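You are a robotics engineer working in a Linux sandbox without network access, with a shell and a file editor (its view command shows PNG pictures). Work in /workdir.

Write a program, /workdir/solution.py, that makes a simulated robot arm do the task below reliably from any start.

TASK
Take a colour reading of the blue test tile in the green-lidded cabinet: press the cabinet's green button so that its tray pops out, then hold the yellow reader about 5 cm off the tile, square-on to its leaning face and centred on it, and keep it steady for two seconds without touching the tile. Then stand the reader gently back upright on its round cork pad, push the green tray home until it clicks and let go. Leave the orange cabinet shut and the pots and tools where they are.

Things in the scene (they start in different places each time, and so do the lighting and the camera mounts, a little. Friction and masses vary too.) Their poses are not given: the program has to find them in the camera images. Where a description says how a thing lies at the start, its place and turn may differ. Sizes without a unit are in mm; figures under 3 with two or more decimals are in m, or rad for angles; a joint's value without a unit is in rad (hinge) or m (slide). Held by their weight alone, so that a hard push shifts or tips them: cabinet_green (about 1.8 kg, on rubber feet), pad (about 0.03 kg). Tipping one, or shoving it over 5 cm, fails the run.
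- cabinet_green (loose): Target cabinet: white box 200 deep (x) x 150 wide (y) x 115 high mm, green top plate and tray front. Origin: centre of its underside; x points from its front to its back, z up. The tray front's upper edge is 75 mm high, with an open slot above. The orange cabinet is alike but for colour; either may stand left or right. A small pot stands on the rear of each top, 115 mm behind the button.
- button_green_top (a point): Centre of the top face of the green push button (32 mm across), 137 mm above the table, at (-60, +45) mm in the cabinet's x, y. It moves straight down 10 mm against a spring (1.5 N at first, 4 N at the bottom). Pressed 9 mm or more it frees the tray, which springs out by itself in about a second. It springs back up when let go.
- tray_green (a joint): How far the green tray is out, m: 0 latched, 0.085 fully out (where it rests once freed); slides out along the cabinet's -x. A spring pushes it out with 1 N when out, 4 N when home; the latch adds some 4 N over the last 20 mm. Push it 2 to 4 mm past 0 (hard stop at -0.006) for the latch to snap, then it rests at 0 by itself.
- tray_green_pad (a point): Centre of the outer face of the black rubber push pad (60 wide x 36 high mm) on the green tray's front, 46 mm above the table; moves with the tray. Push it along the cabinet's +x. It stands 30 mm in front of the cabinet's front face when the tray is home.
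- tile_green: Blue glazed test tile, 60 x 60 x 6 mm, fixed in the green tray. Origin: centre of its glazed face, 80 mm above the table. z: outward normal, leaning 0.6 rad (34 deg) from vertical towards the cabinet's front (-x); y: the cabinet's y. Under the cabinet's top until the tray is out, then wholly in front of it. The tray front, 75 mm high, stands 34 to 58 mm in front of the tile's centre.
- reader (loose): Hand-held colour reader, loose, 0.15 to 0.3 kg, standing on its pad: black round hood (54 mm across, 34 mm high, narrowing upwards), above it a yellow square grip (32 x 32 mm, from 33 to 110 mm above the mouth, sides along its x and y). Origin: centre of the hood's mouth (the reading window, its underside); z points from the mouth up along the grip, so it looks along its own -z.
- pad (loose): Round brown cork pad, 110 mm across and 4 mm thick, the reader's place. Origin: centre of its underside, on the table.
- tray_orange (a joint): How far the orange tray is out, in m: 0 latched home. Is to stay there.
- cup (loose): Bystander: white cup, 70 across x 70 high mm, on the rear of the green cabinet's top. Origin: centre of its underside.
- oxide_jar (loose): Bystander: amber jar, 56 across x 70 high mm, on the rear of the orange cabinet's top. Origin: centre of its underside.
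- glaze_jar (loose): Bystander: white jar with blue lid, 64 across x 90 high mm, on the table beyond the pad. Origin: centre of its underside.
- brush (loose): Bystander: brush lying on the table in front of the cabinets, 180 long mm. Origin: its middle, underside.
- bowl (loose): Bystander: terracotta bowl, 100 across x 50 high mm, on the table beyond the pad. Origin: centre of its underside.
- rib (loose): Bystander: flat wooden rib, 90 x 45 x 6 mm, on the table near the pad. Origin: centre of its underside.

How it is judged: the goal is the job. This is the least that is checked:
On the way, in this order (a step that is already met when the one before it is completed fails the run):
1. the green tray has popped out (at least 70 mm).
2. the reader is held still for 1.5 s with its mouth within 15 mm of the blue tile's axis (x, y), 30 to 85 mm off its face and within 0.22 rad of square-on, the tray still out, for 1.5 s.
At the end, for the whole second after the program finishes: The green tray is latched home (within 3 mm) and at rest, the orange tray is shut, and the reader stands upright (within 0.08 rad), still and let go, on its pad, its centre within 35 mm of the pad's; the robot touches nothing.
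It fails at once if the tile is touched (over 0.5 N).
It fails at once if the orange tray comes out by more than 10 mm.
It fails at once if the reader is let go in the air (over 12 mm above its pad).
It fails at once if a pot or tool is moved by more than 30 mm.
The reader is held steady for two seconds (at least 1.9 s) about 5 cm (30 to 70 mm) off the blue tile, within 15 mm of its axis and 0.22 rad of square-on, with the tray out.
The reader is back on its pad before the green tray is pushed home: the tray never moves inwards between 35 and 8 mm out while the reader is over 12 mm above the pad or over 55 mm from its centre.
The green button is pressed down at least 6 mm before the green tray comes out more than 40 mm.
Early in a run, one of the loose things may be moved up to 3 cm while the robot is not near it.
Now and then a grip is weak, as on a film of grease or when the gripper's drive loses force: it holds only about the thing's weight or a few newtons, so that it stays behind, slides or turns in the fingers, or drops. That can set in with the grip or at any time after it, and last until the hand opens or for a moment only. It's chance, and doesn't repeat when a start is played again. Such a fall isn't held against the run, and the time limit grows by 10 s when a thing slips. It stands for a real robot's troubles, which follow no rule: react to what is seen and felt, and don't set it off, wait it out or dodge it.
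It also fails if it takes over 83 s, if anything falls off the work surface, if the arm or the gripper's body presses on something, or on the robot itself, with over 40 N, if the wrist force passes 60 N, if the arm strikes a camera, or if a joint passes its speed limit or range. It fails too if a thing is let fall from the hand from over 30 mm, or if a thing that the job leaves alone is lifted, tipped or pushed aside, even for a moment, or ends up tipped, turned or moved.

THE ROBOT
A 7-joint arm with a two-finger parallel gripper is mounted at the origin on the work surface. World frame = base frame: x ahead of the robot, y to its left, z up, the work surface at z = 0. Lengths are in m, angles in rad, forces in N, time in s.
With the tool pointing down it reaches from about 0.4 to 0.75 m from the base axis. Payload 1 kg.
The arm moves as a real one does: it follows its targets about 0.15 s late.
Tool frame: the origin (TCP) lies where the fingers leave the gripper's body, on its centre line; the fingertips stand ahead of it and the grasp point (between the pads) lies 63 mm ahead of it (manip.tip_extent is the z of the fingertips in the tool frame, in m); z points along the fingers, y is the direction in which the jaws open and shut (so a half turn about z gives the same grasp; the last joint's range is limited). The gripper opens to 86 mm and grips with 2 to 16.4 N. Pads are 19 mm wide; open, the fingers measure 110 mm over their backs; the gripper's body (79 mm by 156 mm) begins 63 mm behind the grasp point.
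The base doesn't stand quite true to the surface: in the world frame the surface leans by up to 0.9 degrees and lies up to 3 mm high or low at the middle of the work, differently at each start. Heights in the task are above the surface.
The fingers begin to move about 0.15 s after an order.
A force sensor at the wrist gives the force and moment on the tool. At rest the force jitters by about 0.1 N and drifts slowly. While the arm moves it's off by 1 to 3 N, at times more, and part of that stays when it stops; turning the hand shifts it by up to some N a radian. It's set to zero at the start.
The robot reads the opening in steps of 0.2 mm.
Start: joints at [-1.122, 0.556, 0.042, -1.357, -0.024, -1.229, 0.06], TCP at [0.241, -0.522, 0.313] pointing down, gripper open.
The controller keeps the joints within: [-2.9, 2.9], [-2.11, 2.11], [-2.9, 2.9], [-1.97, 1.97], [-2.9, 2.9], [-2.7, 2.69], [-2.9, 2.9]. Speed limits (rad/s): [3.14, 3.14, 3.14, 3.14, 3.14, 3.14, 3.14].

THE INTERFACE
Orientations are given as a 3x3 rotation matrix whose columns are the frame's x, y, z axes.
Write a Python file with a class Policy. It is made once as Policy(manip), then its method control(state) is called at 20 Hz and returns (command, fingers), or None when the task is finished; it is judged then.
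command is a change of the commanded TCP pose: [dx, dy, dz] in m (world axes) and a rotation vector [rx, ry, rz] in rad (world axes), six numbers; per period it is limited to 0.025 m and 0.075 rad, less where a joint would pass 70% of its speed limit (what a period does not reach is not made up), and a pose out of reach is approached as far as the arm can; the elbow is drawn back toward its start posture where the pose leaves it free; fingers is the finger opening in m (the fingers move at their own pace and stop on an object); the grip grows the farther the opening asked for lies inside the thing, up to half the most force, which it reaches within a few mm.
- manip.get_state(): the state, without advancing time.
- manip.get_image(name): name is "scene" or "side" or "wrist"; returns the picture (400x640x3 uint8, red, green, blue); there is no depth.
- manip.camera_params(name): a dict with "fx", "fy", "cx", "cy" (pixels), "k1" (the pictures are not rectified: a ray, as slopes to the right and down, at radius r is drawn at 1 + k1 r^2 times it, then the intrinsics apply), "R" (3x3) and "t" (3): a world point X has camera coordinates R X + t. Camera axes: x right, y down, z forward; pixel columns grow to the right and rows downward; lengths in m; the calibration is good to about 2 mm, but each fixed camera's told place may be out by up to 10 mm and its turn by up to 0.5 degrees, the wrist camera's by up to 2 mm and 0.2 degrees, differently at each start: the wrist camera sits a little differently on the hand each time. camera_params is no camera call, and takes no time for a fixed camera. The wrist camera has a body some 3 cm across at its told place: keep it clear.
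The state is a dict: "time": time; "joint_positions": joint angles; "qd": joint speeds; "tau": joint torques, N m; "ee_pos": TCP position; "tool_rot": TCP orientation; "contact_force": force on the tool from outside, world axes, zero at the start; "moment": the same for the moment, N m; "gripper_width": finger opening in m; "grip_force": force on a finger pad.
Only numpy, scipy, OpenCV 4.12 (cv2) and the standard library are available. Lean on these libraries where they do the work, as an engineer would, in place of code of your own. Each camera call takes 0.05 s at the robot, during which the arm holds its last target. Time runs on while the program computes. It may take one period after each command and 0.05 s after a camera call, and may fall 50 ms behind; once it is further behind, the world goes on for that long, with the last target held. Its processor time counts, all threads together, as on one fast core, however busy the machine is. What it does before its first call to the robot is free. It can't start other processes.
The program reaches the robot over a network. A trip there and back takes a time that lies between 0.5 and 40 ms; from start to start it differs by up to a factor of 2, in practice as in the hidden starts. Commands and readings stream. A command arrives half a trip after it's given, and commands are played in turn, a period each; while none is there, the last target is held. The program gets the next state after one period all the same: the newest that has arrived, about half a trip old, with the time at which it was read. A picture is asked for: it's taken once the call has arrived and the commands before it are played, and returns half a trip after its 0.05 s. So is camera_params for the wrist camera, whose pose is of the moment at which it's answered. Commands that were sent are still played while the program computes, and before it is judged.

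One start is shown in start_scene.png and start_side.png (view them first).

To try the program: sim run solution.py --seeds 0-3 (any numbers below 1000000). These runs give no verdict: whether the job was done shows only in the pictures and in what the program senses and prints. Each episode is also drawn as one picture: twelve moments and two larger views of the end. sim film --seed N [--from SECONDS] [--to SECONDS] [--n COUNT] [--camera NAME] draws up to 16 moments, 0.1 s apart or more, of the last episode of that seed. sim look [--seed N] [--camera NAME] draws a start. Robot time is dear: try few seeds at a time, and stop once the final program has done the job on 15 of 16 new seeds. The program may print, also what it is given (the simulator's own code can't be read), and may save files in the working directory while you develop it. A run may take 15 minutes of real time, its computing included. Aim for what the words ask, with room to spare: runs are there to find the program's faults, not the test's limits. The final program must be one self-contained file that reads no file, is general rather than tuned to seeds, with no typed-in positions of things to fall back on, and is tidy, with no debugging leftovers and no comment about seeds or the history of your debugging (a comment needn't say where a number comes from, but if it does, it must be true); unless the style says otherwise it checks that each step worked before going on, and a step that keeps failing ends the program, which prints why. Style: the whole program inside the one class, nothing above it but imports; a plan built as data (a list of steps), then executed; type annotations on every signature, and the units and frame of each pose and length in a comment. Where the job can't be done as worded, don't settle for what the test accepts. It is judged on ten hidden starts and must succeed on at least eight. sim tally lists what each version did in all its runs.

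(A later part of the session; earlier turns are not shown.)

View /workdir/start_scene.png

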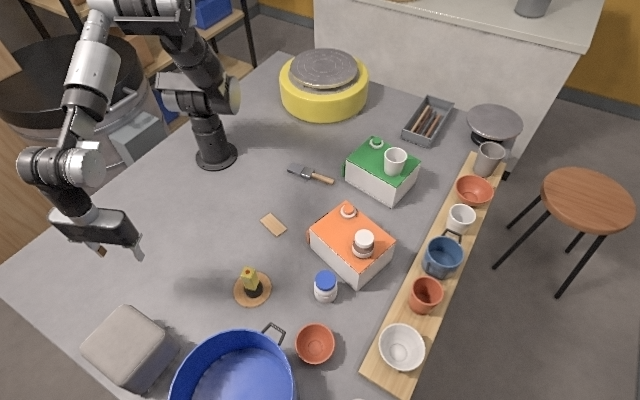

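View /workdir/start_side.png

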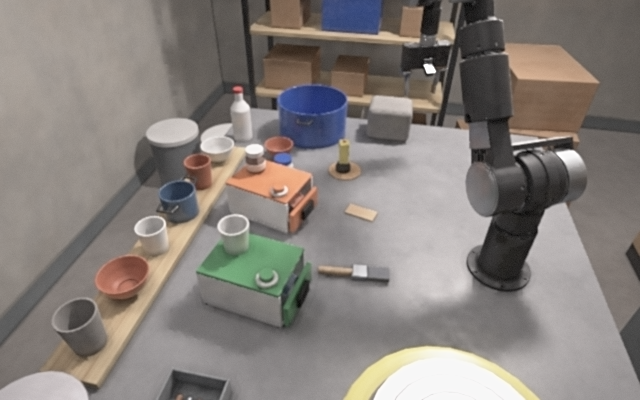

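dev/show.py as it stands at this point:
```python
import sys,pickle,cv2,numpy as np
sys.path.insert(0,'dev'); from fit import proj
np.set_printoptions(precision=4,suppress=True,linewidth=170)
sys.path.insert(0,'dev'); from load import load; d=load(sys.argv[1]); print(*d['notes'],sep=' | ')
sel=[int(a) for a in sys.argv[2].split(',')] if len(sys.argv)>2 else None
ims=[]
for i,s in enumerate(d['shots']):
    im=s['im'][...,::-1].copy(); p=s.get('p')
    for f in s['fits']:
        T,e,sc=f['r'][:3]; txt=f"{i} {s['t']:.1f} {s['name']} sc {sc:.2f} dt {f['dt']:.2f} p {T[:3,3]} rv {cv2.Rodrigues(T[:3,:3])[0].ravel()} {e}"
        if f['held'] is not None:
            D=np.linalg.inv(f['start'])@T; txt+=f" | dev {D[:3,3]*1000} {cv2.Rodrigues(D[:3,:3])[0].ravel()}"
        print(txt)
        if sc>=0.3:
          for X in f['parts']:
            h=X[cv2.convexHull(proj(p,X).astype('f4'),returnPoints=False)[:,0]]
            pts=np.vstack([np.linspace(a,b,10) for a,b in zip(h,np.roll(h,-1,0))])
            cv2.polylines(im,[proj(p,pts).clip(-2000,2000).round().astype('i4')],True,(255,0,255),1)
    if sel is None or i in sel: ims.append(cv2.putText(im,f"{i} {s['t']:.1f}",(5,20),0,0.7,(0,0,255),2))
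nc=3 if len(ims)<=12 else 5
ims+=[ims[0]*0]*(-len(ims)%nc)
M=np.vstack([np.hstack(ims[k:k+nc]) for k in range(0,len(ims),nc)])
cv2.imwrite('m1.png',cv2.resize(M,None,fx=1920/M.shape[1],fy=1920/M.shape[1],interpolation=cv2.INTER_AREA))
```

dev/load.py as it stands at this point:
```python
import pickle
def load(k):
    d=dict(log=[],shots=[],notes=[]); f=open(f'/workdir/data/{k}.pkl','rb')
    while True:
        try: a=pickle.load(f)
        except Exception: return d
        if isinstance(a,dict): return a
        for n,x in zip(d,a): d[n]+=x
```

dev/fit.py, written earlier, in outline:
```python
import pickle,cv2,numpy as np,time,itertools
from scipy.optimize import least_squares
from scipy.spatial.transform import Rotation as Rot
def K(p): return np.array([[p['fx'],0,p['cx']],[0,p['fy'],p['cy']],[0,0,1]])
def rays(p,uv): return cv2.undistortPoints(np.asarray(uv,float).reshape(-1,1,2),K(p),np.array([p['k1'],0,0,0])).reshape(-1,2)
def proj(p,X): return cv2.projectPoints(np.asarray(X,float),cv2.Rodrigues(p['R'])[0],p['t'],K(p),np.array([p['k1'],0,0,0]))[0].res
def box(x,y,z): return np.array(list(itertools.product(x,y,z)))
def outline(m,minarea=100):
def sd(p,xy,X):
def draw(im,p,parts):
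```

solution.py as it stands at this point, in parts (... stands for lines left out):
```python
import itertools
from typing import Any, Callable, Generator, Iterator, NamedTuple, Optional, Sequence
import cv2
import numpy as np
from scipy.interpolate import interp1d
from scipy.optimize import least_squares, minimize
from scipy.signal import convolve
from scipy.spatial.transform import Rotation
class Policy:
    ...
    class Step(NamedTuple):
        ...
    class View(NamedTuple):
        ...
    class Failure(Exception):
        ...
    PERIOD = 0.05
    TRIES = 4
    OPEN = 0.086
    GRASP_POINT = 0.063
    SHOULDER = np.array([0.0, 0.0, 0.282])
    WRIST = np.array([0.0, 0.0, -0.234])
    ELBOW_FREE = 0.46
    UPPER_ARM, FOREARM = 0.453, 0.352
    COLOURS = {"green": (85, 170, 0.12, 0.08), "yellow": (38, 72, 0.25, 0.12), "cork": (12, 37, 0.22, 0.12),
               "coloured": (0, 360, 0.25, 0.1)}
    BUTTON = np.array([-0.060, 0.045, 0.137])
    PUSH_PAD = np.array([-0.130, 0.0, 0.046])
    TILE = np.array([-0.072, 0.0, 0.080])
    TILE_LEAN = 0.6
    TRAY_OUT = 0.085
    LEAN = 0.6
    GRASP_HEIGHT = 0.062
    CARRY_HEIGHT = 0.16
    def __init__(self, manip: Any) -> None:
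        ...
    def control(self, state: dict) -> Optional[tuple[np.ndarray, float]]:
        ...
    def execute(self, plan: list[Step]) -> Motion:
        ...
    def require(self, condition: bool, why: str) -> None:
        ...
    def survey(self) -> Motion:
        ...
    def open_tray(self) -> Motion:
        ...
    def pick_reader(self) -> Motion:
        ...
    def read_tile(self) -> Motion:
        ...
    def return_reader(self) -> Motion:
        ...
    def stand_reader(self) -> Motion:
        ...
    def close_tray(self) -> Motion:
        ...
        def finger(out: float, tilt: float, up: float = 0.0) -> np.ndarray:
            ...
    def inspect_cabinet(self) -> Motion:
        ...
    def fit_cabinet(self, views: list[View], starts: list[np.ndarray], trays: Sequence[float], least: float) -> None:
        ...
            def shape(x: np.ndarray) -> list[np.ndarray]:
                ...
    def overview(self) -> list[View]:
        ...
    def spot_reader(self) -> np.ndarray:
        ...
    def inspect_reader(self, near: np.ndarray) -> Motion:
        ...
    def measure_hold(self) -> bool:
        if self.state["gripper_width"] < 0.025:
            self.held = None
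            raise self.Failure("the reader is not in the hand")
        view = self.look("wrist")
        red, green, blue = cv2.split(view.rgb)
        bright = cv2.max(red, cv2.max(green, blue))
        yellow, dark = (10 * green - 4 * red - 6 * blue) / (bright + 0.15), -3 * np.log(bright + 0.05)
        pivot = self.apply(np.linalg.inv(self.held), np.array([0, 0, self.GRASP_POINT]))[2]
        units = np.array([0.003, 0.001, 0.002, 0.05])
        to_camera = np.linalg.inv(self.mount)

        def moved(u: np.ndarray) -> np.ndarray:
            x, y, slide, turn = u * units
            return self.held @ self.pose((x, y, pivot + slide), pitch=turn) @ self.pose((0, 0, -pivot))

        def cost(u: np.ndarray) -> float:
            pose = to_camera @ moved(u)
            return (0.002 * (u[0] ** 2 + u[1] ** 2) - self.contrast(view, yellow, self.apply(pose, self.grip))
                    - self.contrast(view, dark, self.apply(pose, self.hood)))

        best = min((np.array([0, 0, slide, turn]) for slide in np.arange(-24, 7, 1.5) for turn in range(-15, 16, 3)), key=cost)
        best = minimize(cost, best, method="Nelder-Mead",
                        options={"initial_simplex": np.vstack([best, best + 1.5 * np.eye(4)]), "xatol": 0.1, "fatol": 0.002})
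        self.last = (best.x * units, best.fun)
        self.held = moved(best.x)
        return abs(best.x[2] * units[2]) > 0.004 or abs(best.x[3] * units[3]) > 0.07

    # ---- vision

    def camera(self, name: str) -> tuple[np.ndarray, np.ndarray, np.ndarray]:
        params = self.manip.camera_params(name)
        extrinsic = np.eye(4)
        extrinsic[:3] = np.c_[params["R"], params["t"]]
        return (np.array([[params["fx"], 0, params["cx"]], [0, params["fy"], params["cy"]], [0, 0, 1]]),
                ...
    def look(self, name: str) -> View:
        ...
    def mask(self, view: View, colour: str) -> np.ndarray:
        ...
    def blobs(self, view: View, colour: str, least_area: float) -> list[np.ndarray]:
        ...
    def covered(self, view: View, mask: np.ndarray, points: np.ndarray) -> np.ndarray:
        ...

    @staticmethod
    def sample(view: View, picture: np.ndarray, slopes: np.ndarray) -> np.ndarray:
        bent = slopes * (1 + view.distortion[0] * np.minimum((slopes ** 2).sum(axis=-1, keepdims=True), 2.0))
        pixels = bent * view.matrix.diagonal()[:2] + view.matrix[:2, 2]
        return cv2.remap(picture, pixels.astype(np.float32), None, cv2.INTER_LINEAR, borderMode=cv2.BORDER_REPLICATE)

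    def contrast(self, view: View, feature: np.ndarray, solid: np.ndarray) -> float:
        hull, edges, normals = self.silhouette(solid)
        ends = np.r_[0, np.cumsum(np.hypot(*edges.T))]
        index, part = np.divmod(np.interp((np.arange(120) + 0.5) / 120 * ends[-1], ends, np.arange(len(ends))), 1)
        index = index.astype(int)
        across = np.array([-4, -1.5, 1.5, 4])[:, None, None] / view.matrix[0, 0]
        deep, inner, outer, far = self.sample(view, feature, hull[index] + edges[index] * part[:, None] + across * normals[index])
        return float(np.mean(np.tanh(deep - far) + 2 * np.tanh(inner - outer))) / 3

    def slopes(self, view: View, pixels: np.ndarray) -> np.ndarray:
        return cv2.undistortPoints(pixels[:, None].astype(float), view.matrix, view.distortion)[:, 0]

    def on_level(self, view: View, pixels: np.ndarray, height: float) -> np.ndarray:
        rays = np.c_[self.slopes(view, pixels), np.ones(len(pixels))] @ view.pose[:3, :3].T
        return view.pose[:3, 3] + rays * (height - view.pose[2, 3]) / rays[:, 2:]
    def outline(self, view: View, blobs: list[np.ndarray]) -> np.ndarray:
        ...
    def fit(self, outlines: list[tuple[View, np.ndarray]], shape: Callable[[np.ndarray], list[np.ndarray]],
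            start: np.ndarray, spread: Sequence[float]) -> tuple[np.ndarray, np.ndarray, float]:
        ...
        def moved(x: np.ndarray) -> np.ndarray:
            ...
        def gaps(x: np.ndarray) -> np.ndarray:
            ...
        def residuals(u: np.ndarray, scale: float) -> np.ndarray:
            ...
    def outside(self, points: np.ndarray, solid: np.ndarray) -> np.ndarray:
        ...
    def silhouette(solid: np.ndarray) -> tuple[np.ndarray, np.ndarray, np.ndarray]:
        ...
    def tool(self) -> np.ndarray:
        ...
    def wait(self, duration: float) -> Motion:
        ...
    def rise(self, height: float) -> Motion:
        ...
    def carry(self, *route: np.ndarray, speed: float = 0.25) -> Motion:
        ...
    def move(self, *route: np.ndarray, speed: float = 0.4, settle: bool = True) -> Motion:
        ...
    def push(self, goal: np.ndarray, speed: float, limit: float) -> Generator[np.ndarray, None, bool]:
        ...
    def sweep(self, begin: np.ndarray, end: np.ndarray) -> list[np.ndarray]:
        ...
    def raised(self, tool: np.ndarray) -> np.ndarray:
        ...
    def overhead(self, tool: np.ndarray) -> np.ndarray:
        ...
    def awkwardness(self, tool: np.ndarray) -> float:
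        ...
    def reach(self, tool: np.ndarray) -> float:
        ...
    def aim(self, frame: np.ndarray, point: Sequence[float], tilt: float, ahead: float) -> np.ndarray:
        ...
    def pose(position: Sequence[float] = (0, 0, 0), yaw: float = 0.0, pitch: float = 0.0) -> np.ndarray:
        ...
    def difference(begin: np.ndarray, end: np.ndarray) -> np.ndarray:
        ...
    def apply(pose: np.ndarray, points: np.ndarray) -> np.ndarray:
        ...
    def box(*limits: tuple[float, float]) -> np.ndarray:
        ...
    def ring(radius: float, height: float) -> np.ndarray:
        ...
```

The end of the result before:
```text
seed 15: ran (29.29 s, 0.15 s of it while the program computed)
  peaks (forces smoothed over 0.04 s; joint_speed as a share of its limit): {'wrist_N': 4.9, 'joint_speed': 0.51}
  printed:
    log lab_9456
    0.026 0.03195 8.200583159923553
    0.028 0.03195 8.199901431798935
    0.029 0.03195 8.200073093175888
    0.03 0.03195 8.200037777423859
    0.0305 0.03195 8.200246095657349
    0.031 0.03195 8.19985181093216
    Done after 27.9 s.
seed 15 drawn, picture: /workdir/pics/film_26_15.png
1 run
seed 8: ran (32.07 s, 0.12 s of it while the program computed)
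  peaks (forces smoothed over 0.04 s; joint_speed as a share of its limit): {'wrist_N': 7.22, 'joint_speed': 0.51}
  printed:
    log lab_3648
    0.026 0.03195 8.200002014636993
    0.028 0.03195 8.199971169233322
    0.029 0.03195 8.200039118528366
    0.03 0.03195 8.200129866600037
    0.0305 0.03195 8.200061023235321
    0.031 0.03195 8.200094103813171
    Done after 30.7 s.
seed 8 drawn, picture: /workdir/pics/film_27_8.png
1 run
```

```bash
cd /workdir; python3 dev/show.py lab_9456 | tail -3; cp m1.png m2.png; python3 dev/show.py lab_3648 | tail -3
```

View /workdir/m2.png

View /workdir/m1.png

```text
4 1.7 wrist sc 1.00 dt 0.02 p [ 0.4391 -0.4182  0.0022] rv [ 0.0038  0.0011 -0.7707] []
4 1.7 wrist sc 1.00 dt 0.01 p [ 0.4391 -0.4182  0.0022] rv [ 0.0036 -0.0021  0.799 ] []
4 1.7 wrist sc 0.66 dt 0.02 p [ 0.4421 -0.4264 -0.0014] rv [-0.0002 -0.0005 -0.0001] []
4 1.9 wrist sc 0.99 dt 0.02 p [ 0.5129 -0.3678  0.0033] rv [ 0.0027  0.0004 -0.3342] []
4 1.9 wrist sc 0.99 dt 0.01 p [ 0.5129 -0.3678  0.0033] rv [ 0.0024 -0.0017  1.2355] []
4 1.9 wrist sc 0.60 dt 0.01 p [ 0.5027 -0.3598  0.0031] rv [-0.0001 -0.     -0.    ] []
```

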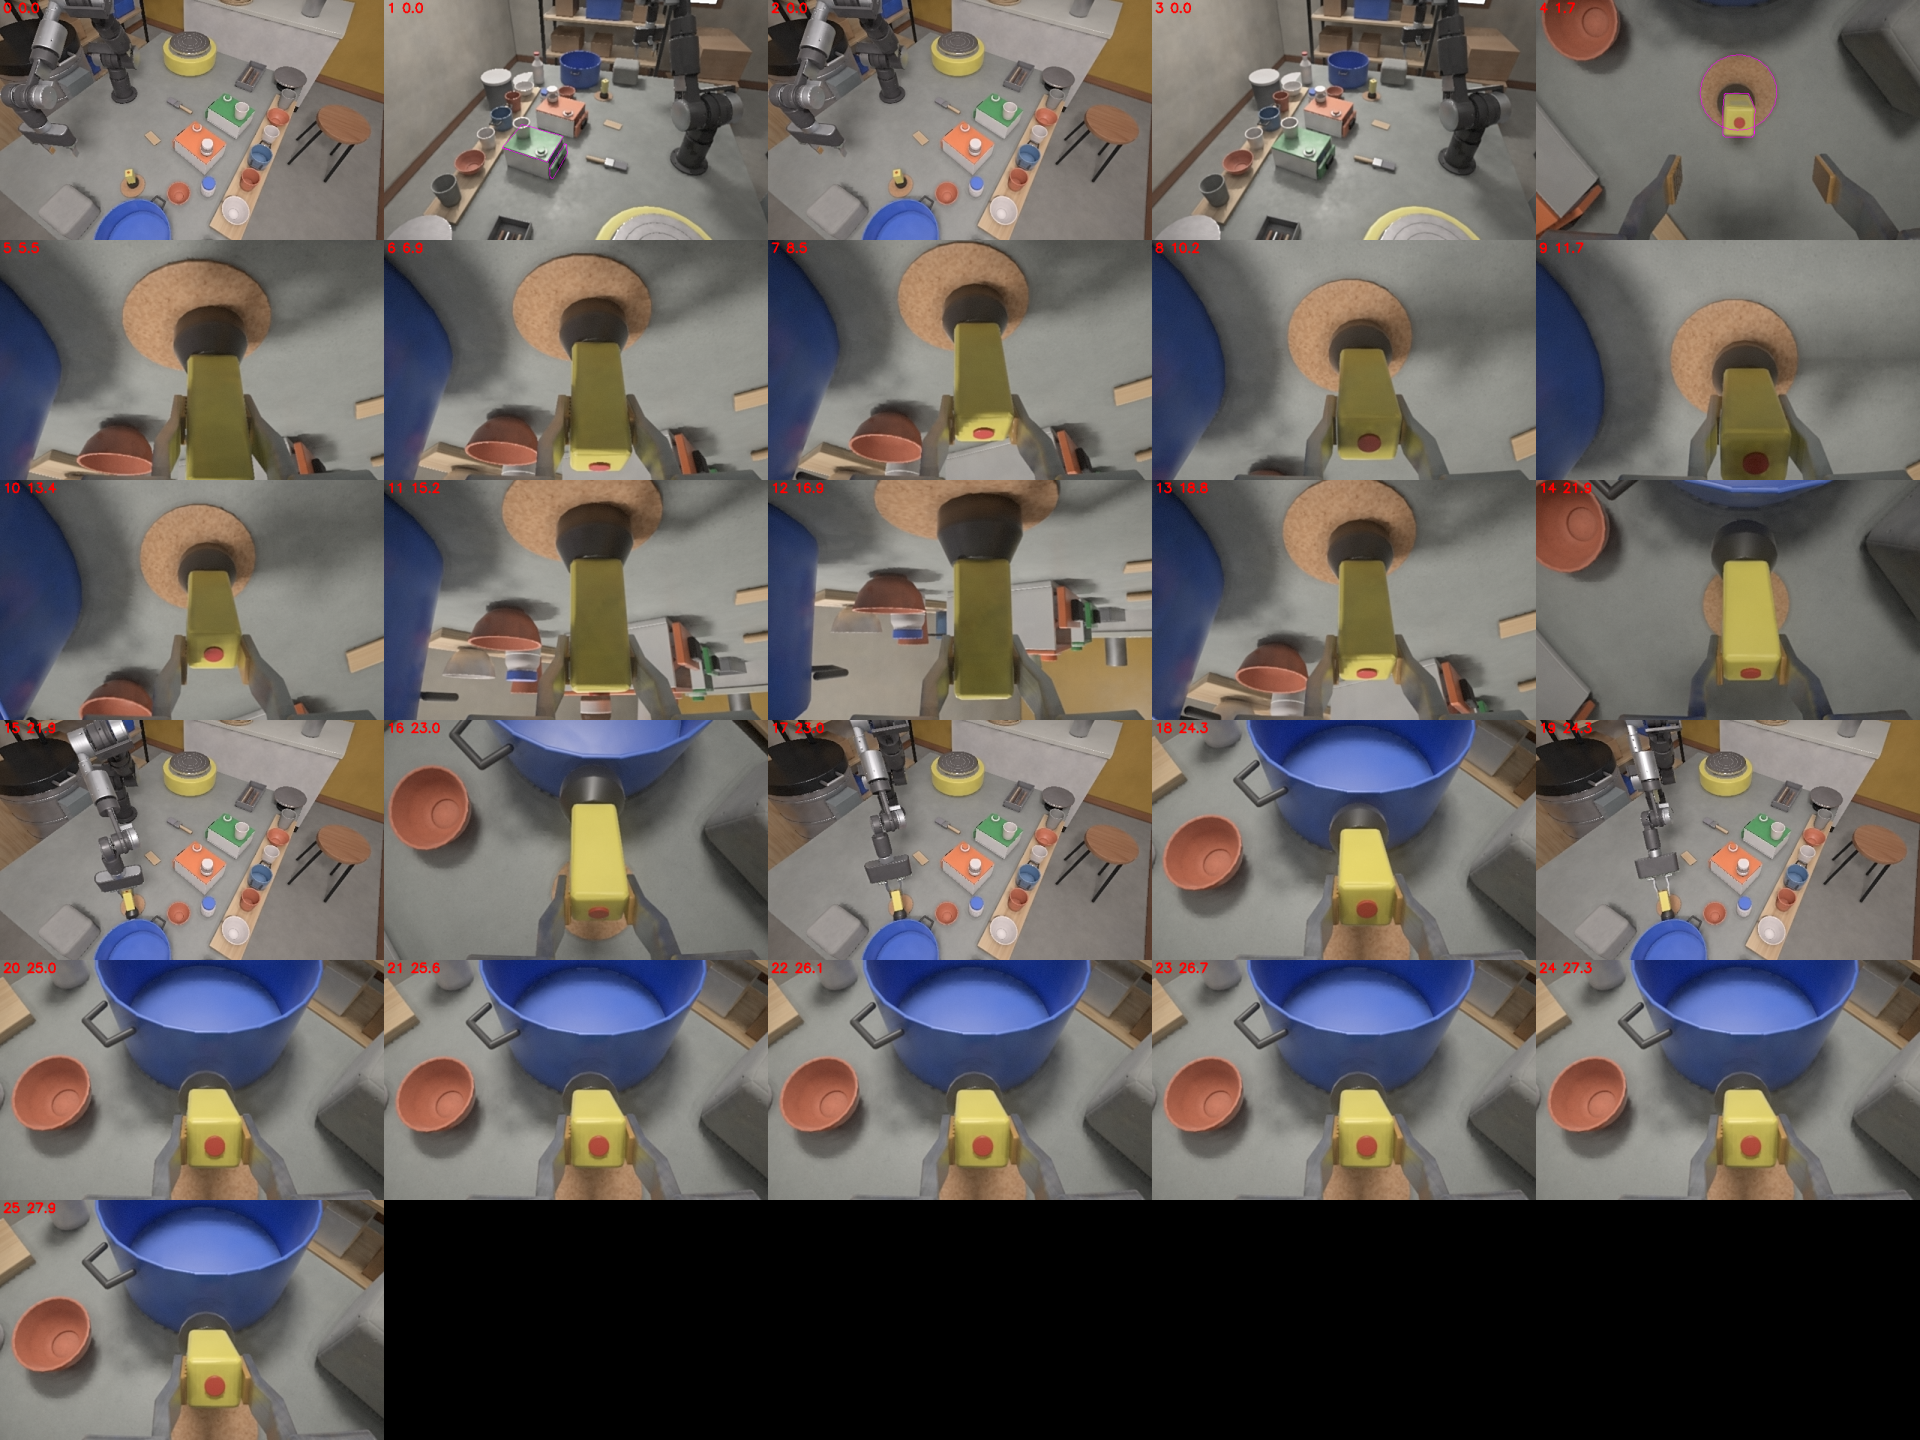

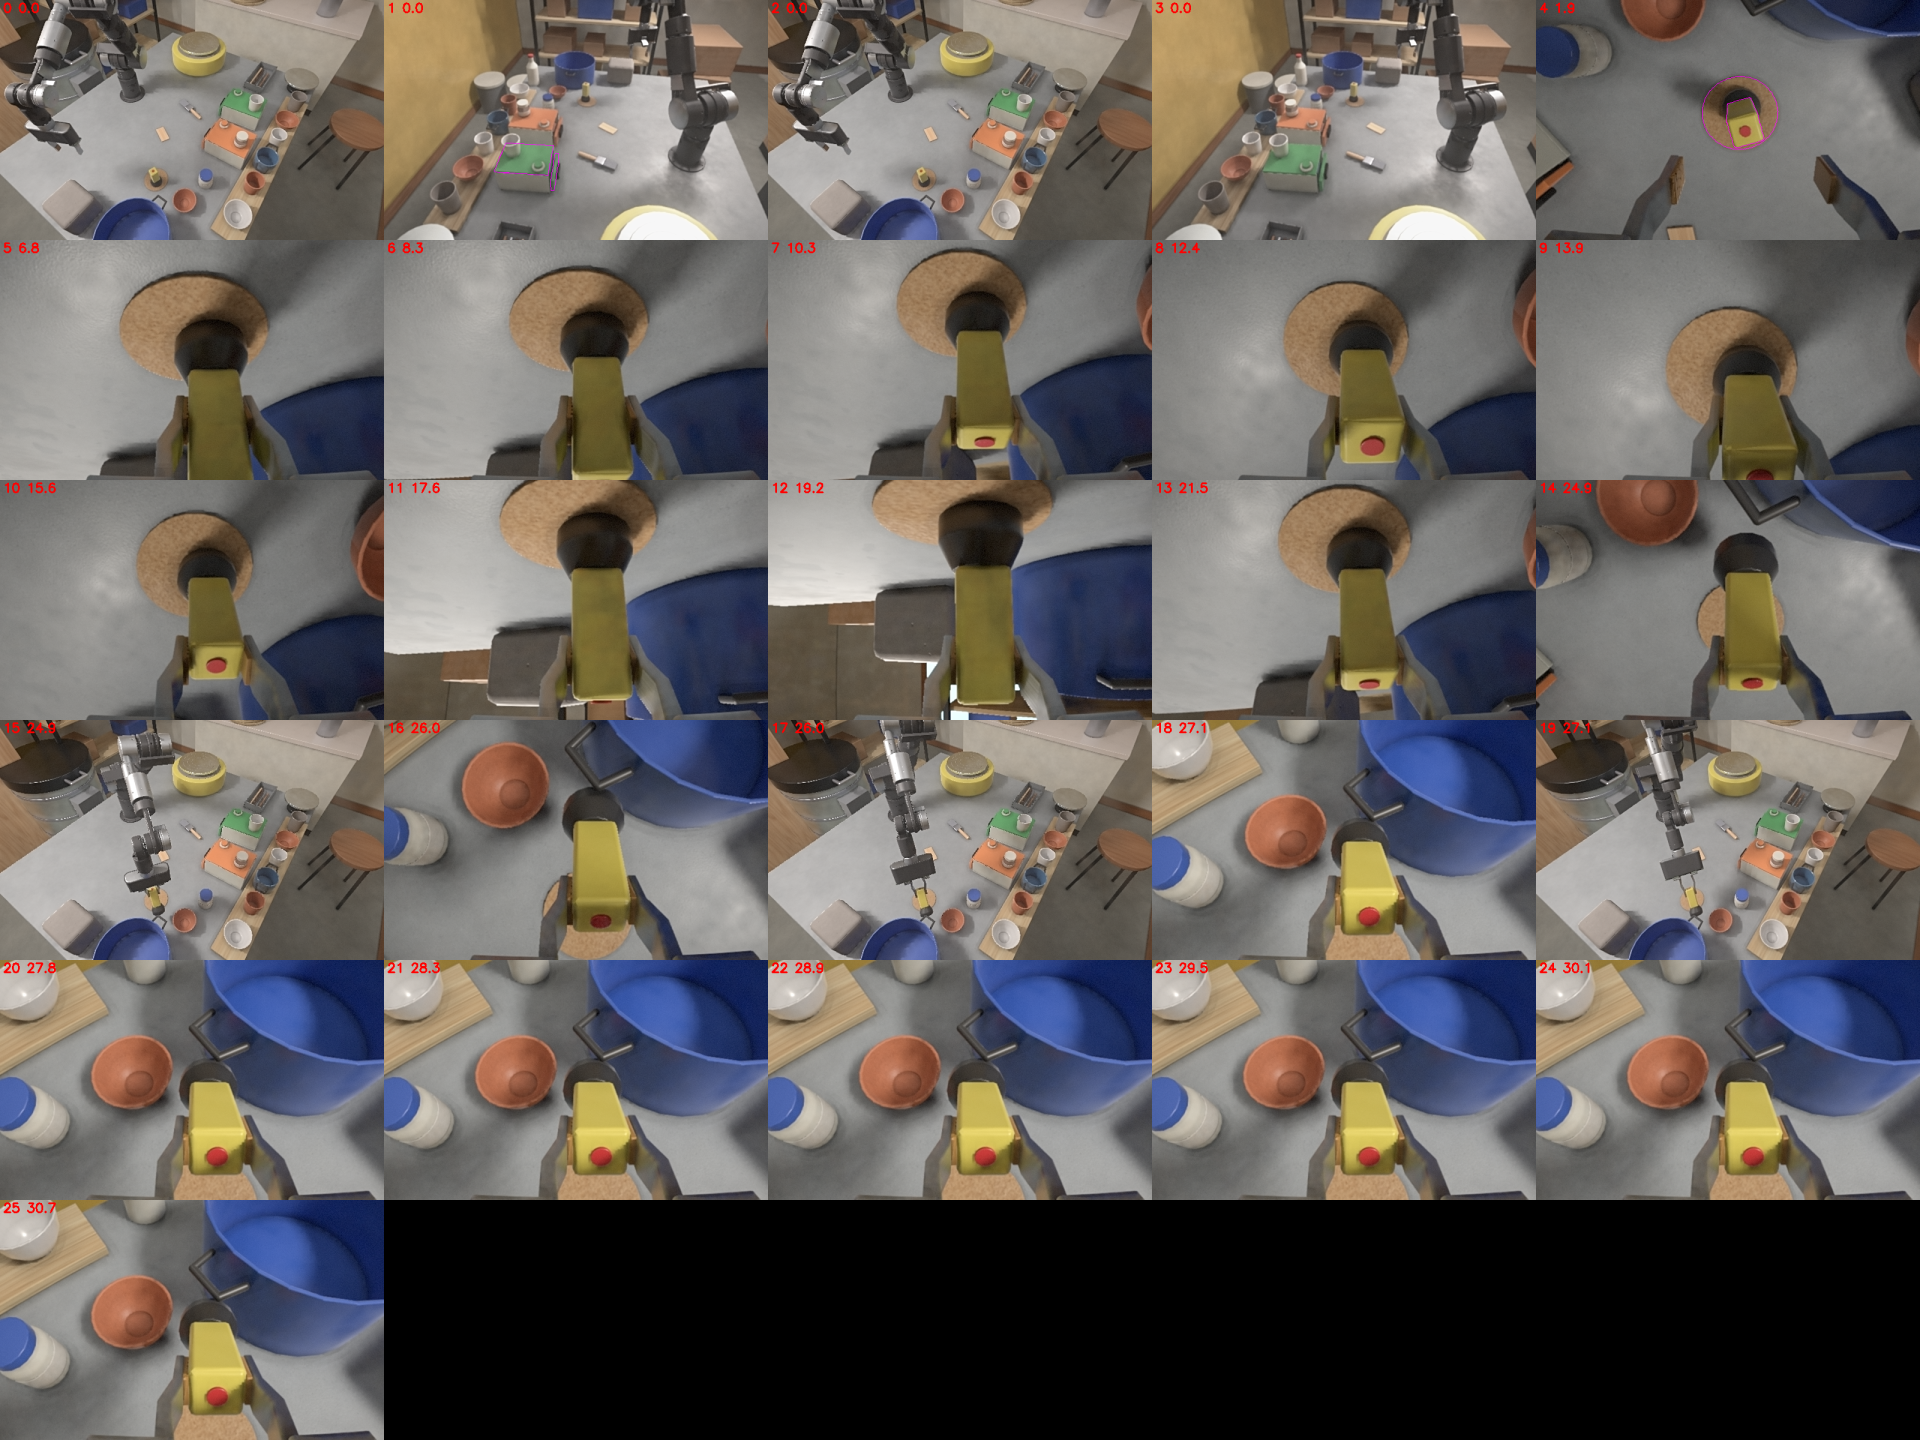

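```bash
cd /workdir; cat > /tmp/e.py <<'E'
exec(open('dev/ed.py').read())
between("        red, green, blue = cv2.split(view.rgb)","    # ---- vision",'''        before = self.held
        self.held, score = self.track(view, before)
        self.last = score
        change = np.linalg.inv(before) @ self.held
        return abs(change[2, 3]) > 0.005 or abs(change[0, 2]) > 0.07

    def track(self, view: View, held: np.ndarray) -> tuple[np.ndarray, float]:
        red, green, blue = cv2.split(view.rgb)
        bright = cv2.max(red, cv2.max(green, blue))
        yellow, dark = (10 * green - 4 * red - 6 * blue) / (bright + 0.15), -3 * np.log(bright + 0.05)
        to_camera = np.linalg.inv(self.mount)
        units = np.array([0.003, 0.001, 0.002, 0.05])
        level = self.pose((0, 0, self.GRASP_POINT)) @ np.diag([1.0, -1.0, -1.0, 1.0])

        def placed(u: np.ndarray) -> np.ndarray:
            x, y, height, lean = u * units
            return level @ self.pose(pitch=-lean) @ self.pose((-x, -y, -height))

        def cost(u: np.ndarray, widths: tuple[float, ...]) -> float:
            pose = to_camera @ placed(u)
            return (0.002 * (u[0] ** 2 + u[1] ** 2) - self.contrast(view, yellow, self.apply(pose, self.grip), widths)
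                    - 0.7 * self.contrast(view, dark, self.apply(pose, self.hood), widths))

        def refine(u: np.ndarray) -> Any:
            return minimize(cost, u, args=((1.5, 3.0, 7.0),), method="Nelder-Mead",
                            options={"initial_simplex": np.vstack([u, u + 1.5 * np.eye(4)]), "xatol": 0.2, "fatol": 0.003})

        local = np.linalg.inv(held) @ level
        best = refine(np.r_[local[:3, 3], np.arctan2(local[0, 2], local[2, 2])] / units)
        if best.fun > -THR:
            grid = [np.array([0, best.x[1], height, lean]) for height in np.arange(24, 58, 2) for lean in np.arange(-9, 31, 2.5)]
            grid.sort(key=lambda u: cost(u, (5.0, 10.0)))
            best = min([best, *map(refine, grid[:4])], key=lambda result: result.fun)
        return placed(best.x), -best.fun

''')
between("    def contrast(","    def slopes",'''    def contrast(self, view: View, feature: np.ndarray, solid: np.ndarray, widths: tuple[float, ...]) -> float:
        hull, edges, normals = self.silhouette(solid)
        ends = np.r_[0, np.cumsum(np.hypot(*edges.T))]
        index, part = np.divmod(np.interp((np.arange(80) + 0.5) / 80 * ends[-1], ends, np.arange(len(ends))), 1)
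        index = index.astype(int)
        points = hull[index] + edges[index] * part[:, None]
        across = np.array(widths)[:, None, None] / view.matrix[0, 0] * normals[index]
        inner, outer = np.split(self.sample(view, feature, np.vstack([points - across, points + across])), 2)
        return float(np.tanh(inner - outer).mean())

''')
rep("THR","self.THR"); rep("    TRIES = 4\n","    TRIES = 4\n    THR = 9\n")
save()
E
python3 /tmp/e.py; cat > dev/trk.py <<'E'
import sys,pickle,cv2,numpy as np,time
sys.path.insert(0,'.'); sys.path.insert(0,'dev')
from solution import Policy as P
from load import load
from fit import proj
np.set_printoptions(precision=3,suppress=True,linewidth=170)
class M:
    tip_extent=0.0749
    def get_image(s,n): return s.s['im']
    def camera_params(s,n): return s.s['p']
m=M(); p=P(m); ims=[]
def par(p,h):
    l=np.linalg.inv(h)@p.pose((0,0,.063))@np.diag([1.,-1,-1,1]); return np.r_[l[:3,3]*1000,np.arctan2(l[0,2],l[2,2])]
for key,idx in (('lab_9456',[5,6,7,8,9,10,11,12,13,14,16,18,20]),('lab_3648',[5,6,7,8,9,10,11,12,13,14,16,18,20]),('b_3352',[7,8,9,10,12,13]),('a_3352',[8,10,13,19])):
    d=load(key)
    for i in idx:
        m.s=s=d['shots'][i]; v=p.look('wrist'); p.state=s['state']
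        p.mount=d['shots'][5].get('mount',np.linalg.inv(p.tool())@v.pose)
        h0=np.linalg.inv(p.aim(np.eye(4),(0,0,.062),-.6,.063))
        p.THR=-9; t=time.process_time(); hl,sl=p.track(v,h0); t1=time.process_time()
        p.THR=9; h,sc=p.track(v,h0)
        print(key,i,'local',par(p,hl),f'{sl:.2f} {t1-t:.2f}s | global',par(p,h),f'{sc:.2f} {time.process_time()-t1:.2f}s',par(p,s['truth']) if 'truth' in s else '')
        im=s['im'][...,::-1].copy(); T=v.pose@np.linalg.inv(p.mount)@h
        for X in (p.grip,p.hood): cv2.polylines(im,[cv2.convexHull(proj(s['p'],p.apply(T,X)).round().astype('i4'))],True,(255,0,255),1)
        ims.append(im[:,250:463])
cv2.imwrite('m1.png',np.vstack([np.hstack(ims[k:k+9]) for k in range(0,36,9)]))
E
python3 dev/trk.py
```

View /workdir/m1.png

```text
lab_9456 5 local [-1.482 -2.676 69.506  0.606] 1.00 0.02s | global [-0.479 -2.49  69.776  0.626] 1.00 0.12s [ 0.   0.  62.   0.6]
lab_9456 6 local [ 7.378 -2.437 72.25   0.654] 0.57 0.02s | global [ 4.33  -2.394 85.367  0.62 ] 1.10 0.12s [ 5.   0.  75.   0.6]
lab_9456 7 local [ 5.642 -2.635 83.692  0.698] 0.51 0.03s | global [ 0.673 -3.134 99.683  0.597] 1.08 0.13s [ 0.    0.   95.    0.55]
lab_9456 8 local [-1.747 -2.511 89.25   0.237] 1.07 0.03s | global [-2.527 -2.624 88.808  0.226] 1.07 0.14s [-4.   0.  80.   0.2]
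lab_9456 9 local [ 3.966 -3.096 62.004  0.629] 0.49 0.02s | global [ 0.205 -2.747 73.834  0.071] 0.80 0.11s [-0.    0.   65.    0.05]
lab_9456 10 local [  0.017  -2.491 113.444   0.321] 1.10 0.02s | global [  0.564  -2.754 113.59    0.324] 1.10 0.11s [  0.    0.  105.    0.3]
lab_9456 11 local [-2.139 -3.091 91.15   0.935] 1.19 0.03s | global [-2.284 -3.003 91.053  0.932] 1.19 0.15s [-0.   0.  85.   0.9]
lab_9456 12 local [-11.347  -2.966  87.754   0.767] 0.78 0.02s | global [-1.655 -3.255 90.346  1.154] 1.22 0.14s [ 0.    0.   85.    1.15]
lab_9456 13 local [-2.717 -3.105 99.511  0.605] 1.09 0.03s | global [  1.178  -3.011 100.163   0.648] 1.10 0.12s [ 0.   0.  95.   0.6]
lab_9456 14 local [ -4.414  -3.055 106.074   0.523] 0.92 0.02s | global [ -1.425  -2.947 106.914   0.553] 0.92 0.12s 
lab_9456 16 local [-0.656 -2.964 68.378  0.733] 0.26 0.01s | global [ -1.023  -2.677 109.671   0.481] 0.75 0.11s 
lab_9456 18 local [ 2.2   -2.971 63.068  0.716] 0.33 0.02s | global [  1.755  -2.426 102.338   0.211] 0.77 0.10s 
lab_9456 20 local [ 9.944 -2.308 63.252  0.937] 0.38 0.03s | global [  1.404  -2.726 103.519  -0.145] 0.77 0.12s 
lab_3648 5 local [ 4.917 -1.88  62.877  0.607] 1.08 0.02s | global [ 4.474 -2.    63.071  0.586] 1.09 0.12s [ 0.   0.  62.   0.6]
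lab_3648 6 local [ 8.307 -1.874 76.885  0.579] 1.07 0.02s | global [ 7.97  -1.838 76.923  0.577] 1.07 0.16s [ 5.   0.  75.   0.6]
lab_3648 7 local [-2.919 -2.538 94.454  0.301] 0.67 0.02s | global [ 3.719 -2.043 95.707  0.582] 1.14 0.14s [ 0.    0.   95.    0.55]
lab_3648 8 local [-2.821 -1.828 86.13   0.226] 1.13 0.04s | global [-2.821 -1.828 86.13   0.226] 1.13 0.15s [-4.   0.  80.   0.2]
lab_3648 9 local [ 1.75  -1.813 65.63   0.076] 0.86 0.03s | global [ 1.665 -1.956 64.66   0.074] 0.87 0.14s [-0.    0.   65.    0.05]
lab_3648 10 local [  2.622  -2.434 106.661   0.32 ] 1.11 0.06s | global [  2.731  -2.337 106.76    0.322] 1.11 0.17s [  0.    0.  105.    0.3]
lab_3648 11 local [-2.67  -2.003 87.606  0.72 ] 0.85 0.02s | global [-0.657 -2.547 86.403  0.902] 1.21 0.13s [-0.   0.  85.   0.9]
lab_3648 12 local [-0.182 -2.098 67.062  0.679] 0.41 0.01s | global [-0.402 -2.381 87.234  1.134] 1.25 0.12s [ 0.    0.   85.    1.15]
lab_3648 13 local [ 2.607 -2.006 96.444  0.386] 0.66 0.02s | global [  2.92   -2.716 101.354   0.569] 1.03 0.13s [ 0.   0.  95.   0.6]
lab_3648 14 local [-5.911 -2.424 92.121  0.455] 1.01 0.02s | global [ 2.872 -1.699 95.404  0.556] 1.15 0.12s 
lab_3648 16 local [-6.07  -2.648 91.011  0.299] 0.95 0.03s | global [ 0.174 -1.879 95.077  0.359] 1.08 0.15s 
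lab_3648 18 local [10.761 -1.963 72.808  0.661] 0.44 0.02s | global [ 3.734 -1.641 98.488  0.04 ] 0.99 0.14s 
lab_3648 20 local [ 2.25  -2.099 66.175  0.653] 0.37 0.02s | global [ 4.04  -1.69  98.787  0.044] 0.99 0.13s 
b_3352 7 local [ 4.043 -3.059 64.121  0.604] 0.91 0.02s | global [ 4.043 -3.059 64.121  0.604] 0.91 0.12s 
b_3352 8 local [ 3.058 -2.942 62.889  0.667] 0.82 0.02s | global [ 2.374 -3.069 62.526  0.66 ] 0.82 0.13s 
b_3352 9 local [ 2.99  -2.348 65.299  0.562] 0.88 0.02s | global [ 3.065 -2.375 65.351  0.564] 0.88 0.13s 
b_3352 10 local [ 1.207 -2.343 62.031  0.767] 0.64 0.02s | global [-5.893 -2.591 68.498  0.958] 0.66 0.12s 
b_3352 12 local [ 4.359 -2.511 61.822  0.625] 0.79 0.01s | global [ 4.355 -2.7   65.522  0.563] 0.85 0.13s 
b_3352 13 local [ 3.473 -3.029 63.704  0.597] 1.02 0.01s | global [ 1.89  -3.181 62.433  0.584] 1.02 0.11s 
a_3352 8 local [ 2.852 -0.459 59.073  0.625] 1.07 0.02s | global [ 2.578 -0.566 58.481  0.63 ] 1.08 0.12s 
a_3352 10 local [ 3.785  0.657 60.371  0.604] 0.87 0.01s | global [ 3.73   0.587 60.248  0.605] 0.87 0.11s 
a_3352 13 local [ 4.92  -0.188 60.726  0.614] 0.87 0.01s | global [ 3.966 -0.281 60.116  0.6  ] 0.88 0.11s 
a_3352 19 local [ 4.057 -0.348 60.367  0.618] 1.07 0.01s | global [ 3.383 -0.481 59.964  0.602] 1.07 0.12s
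```

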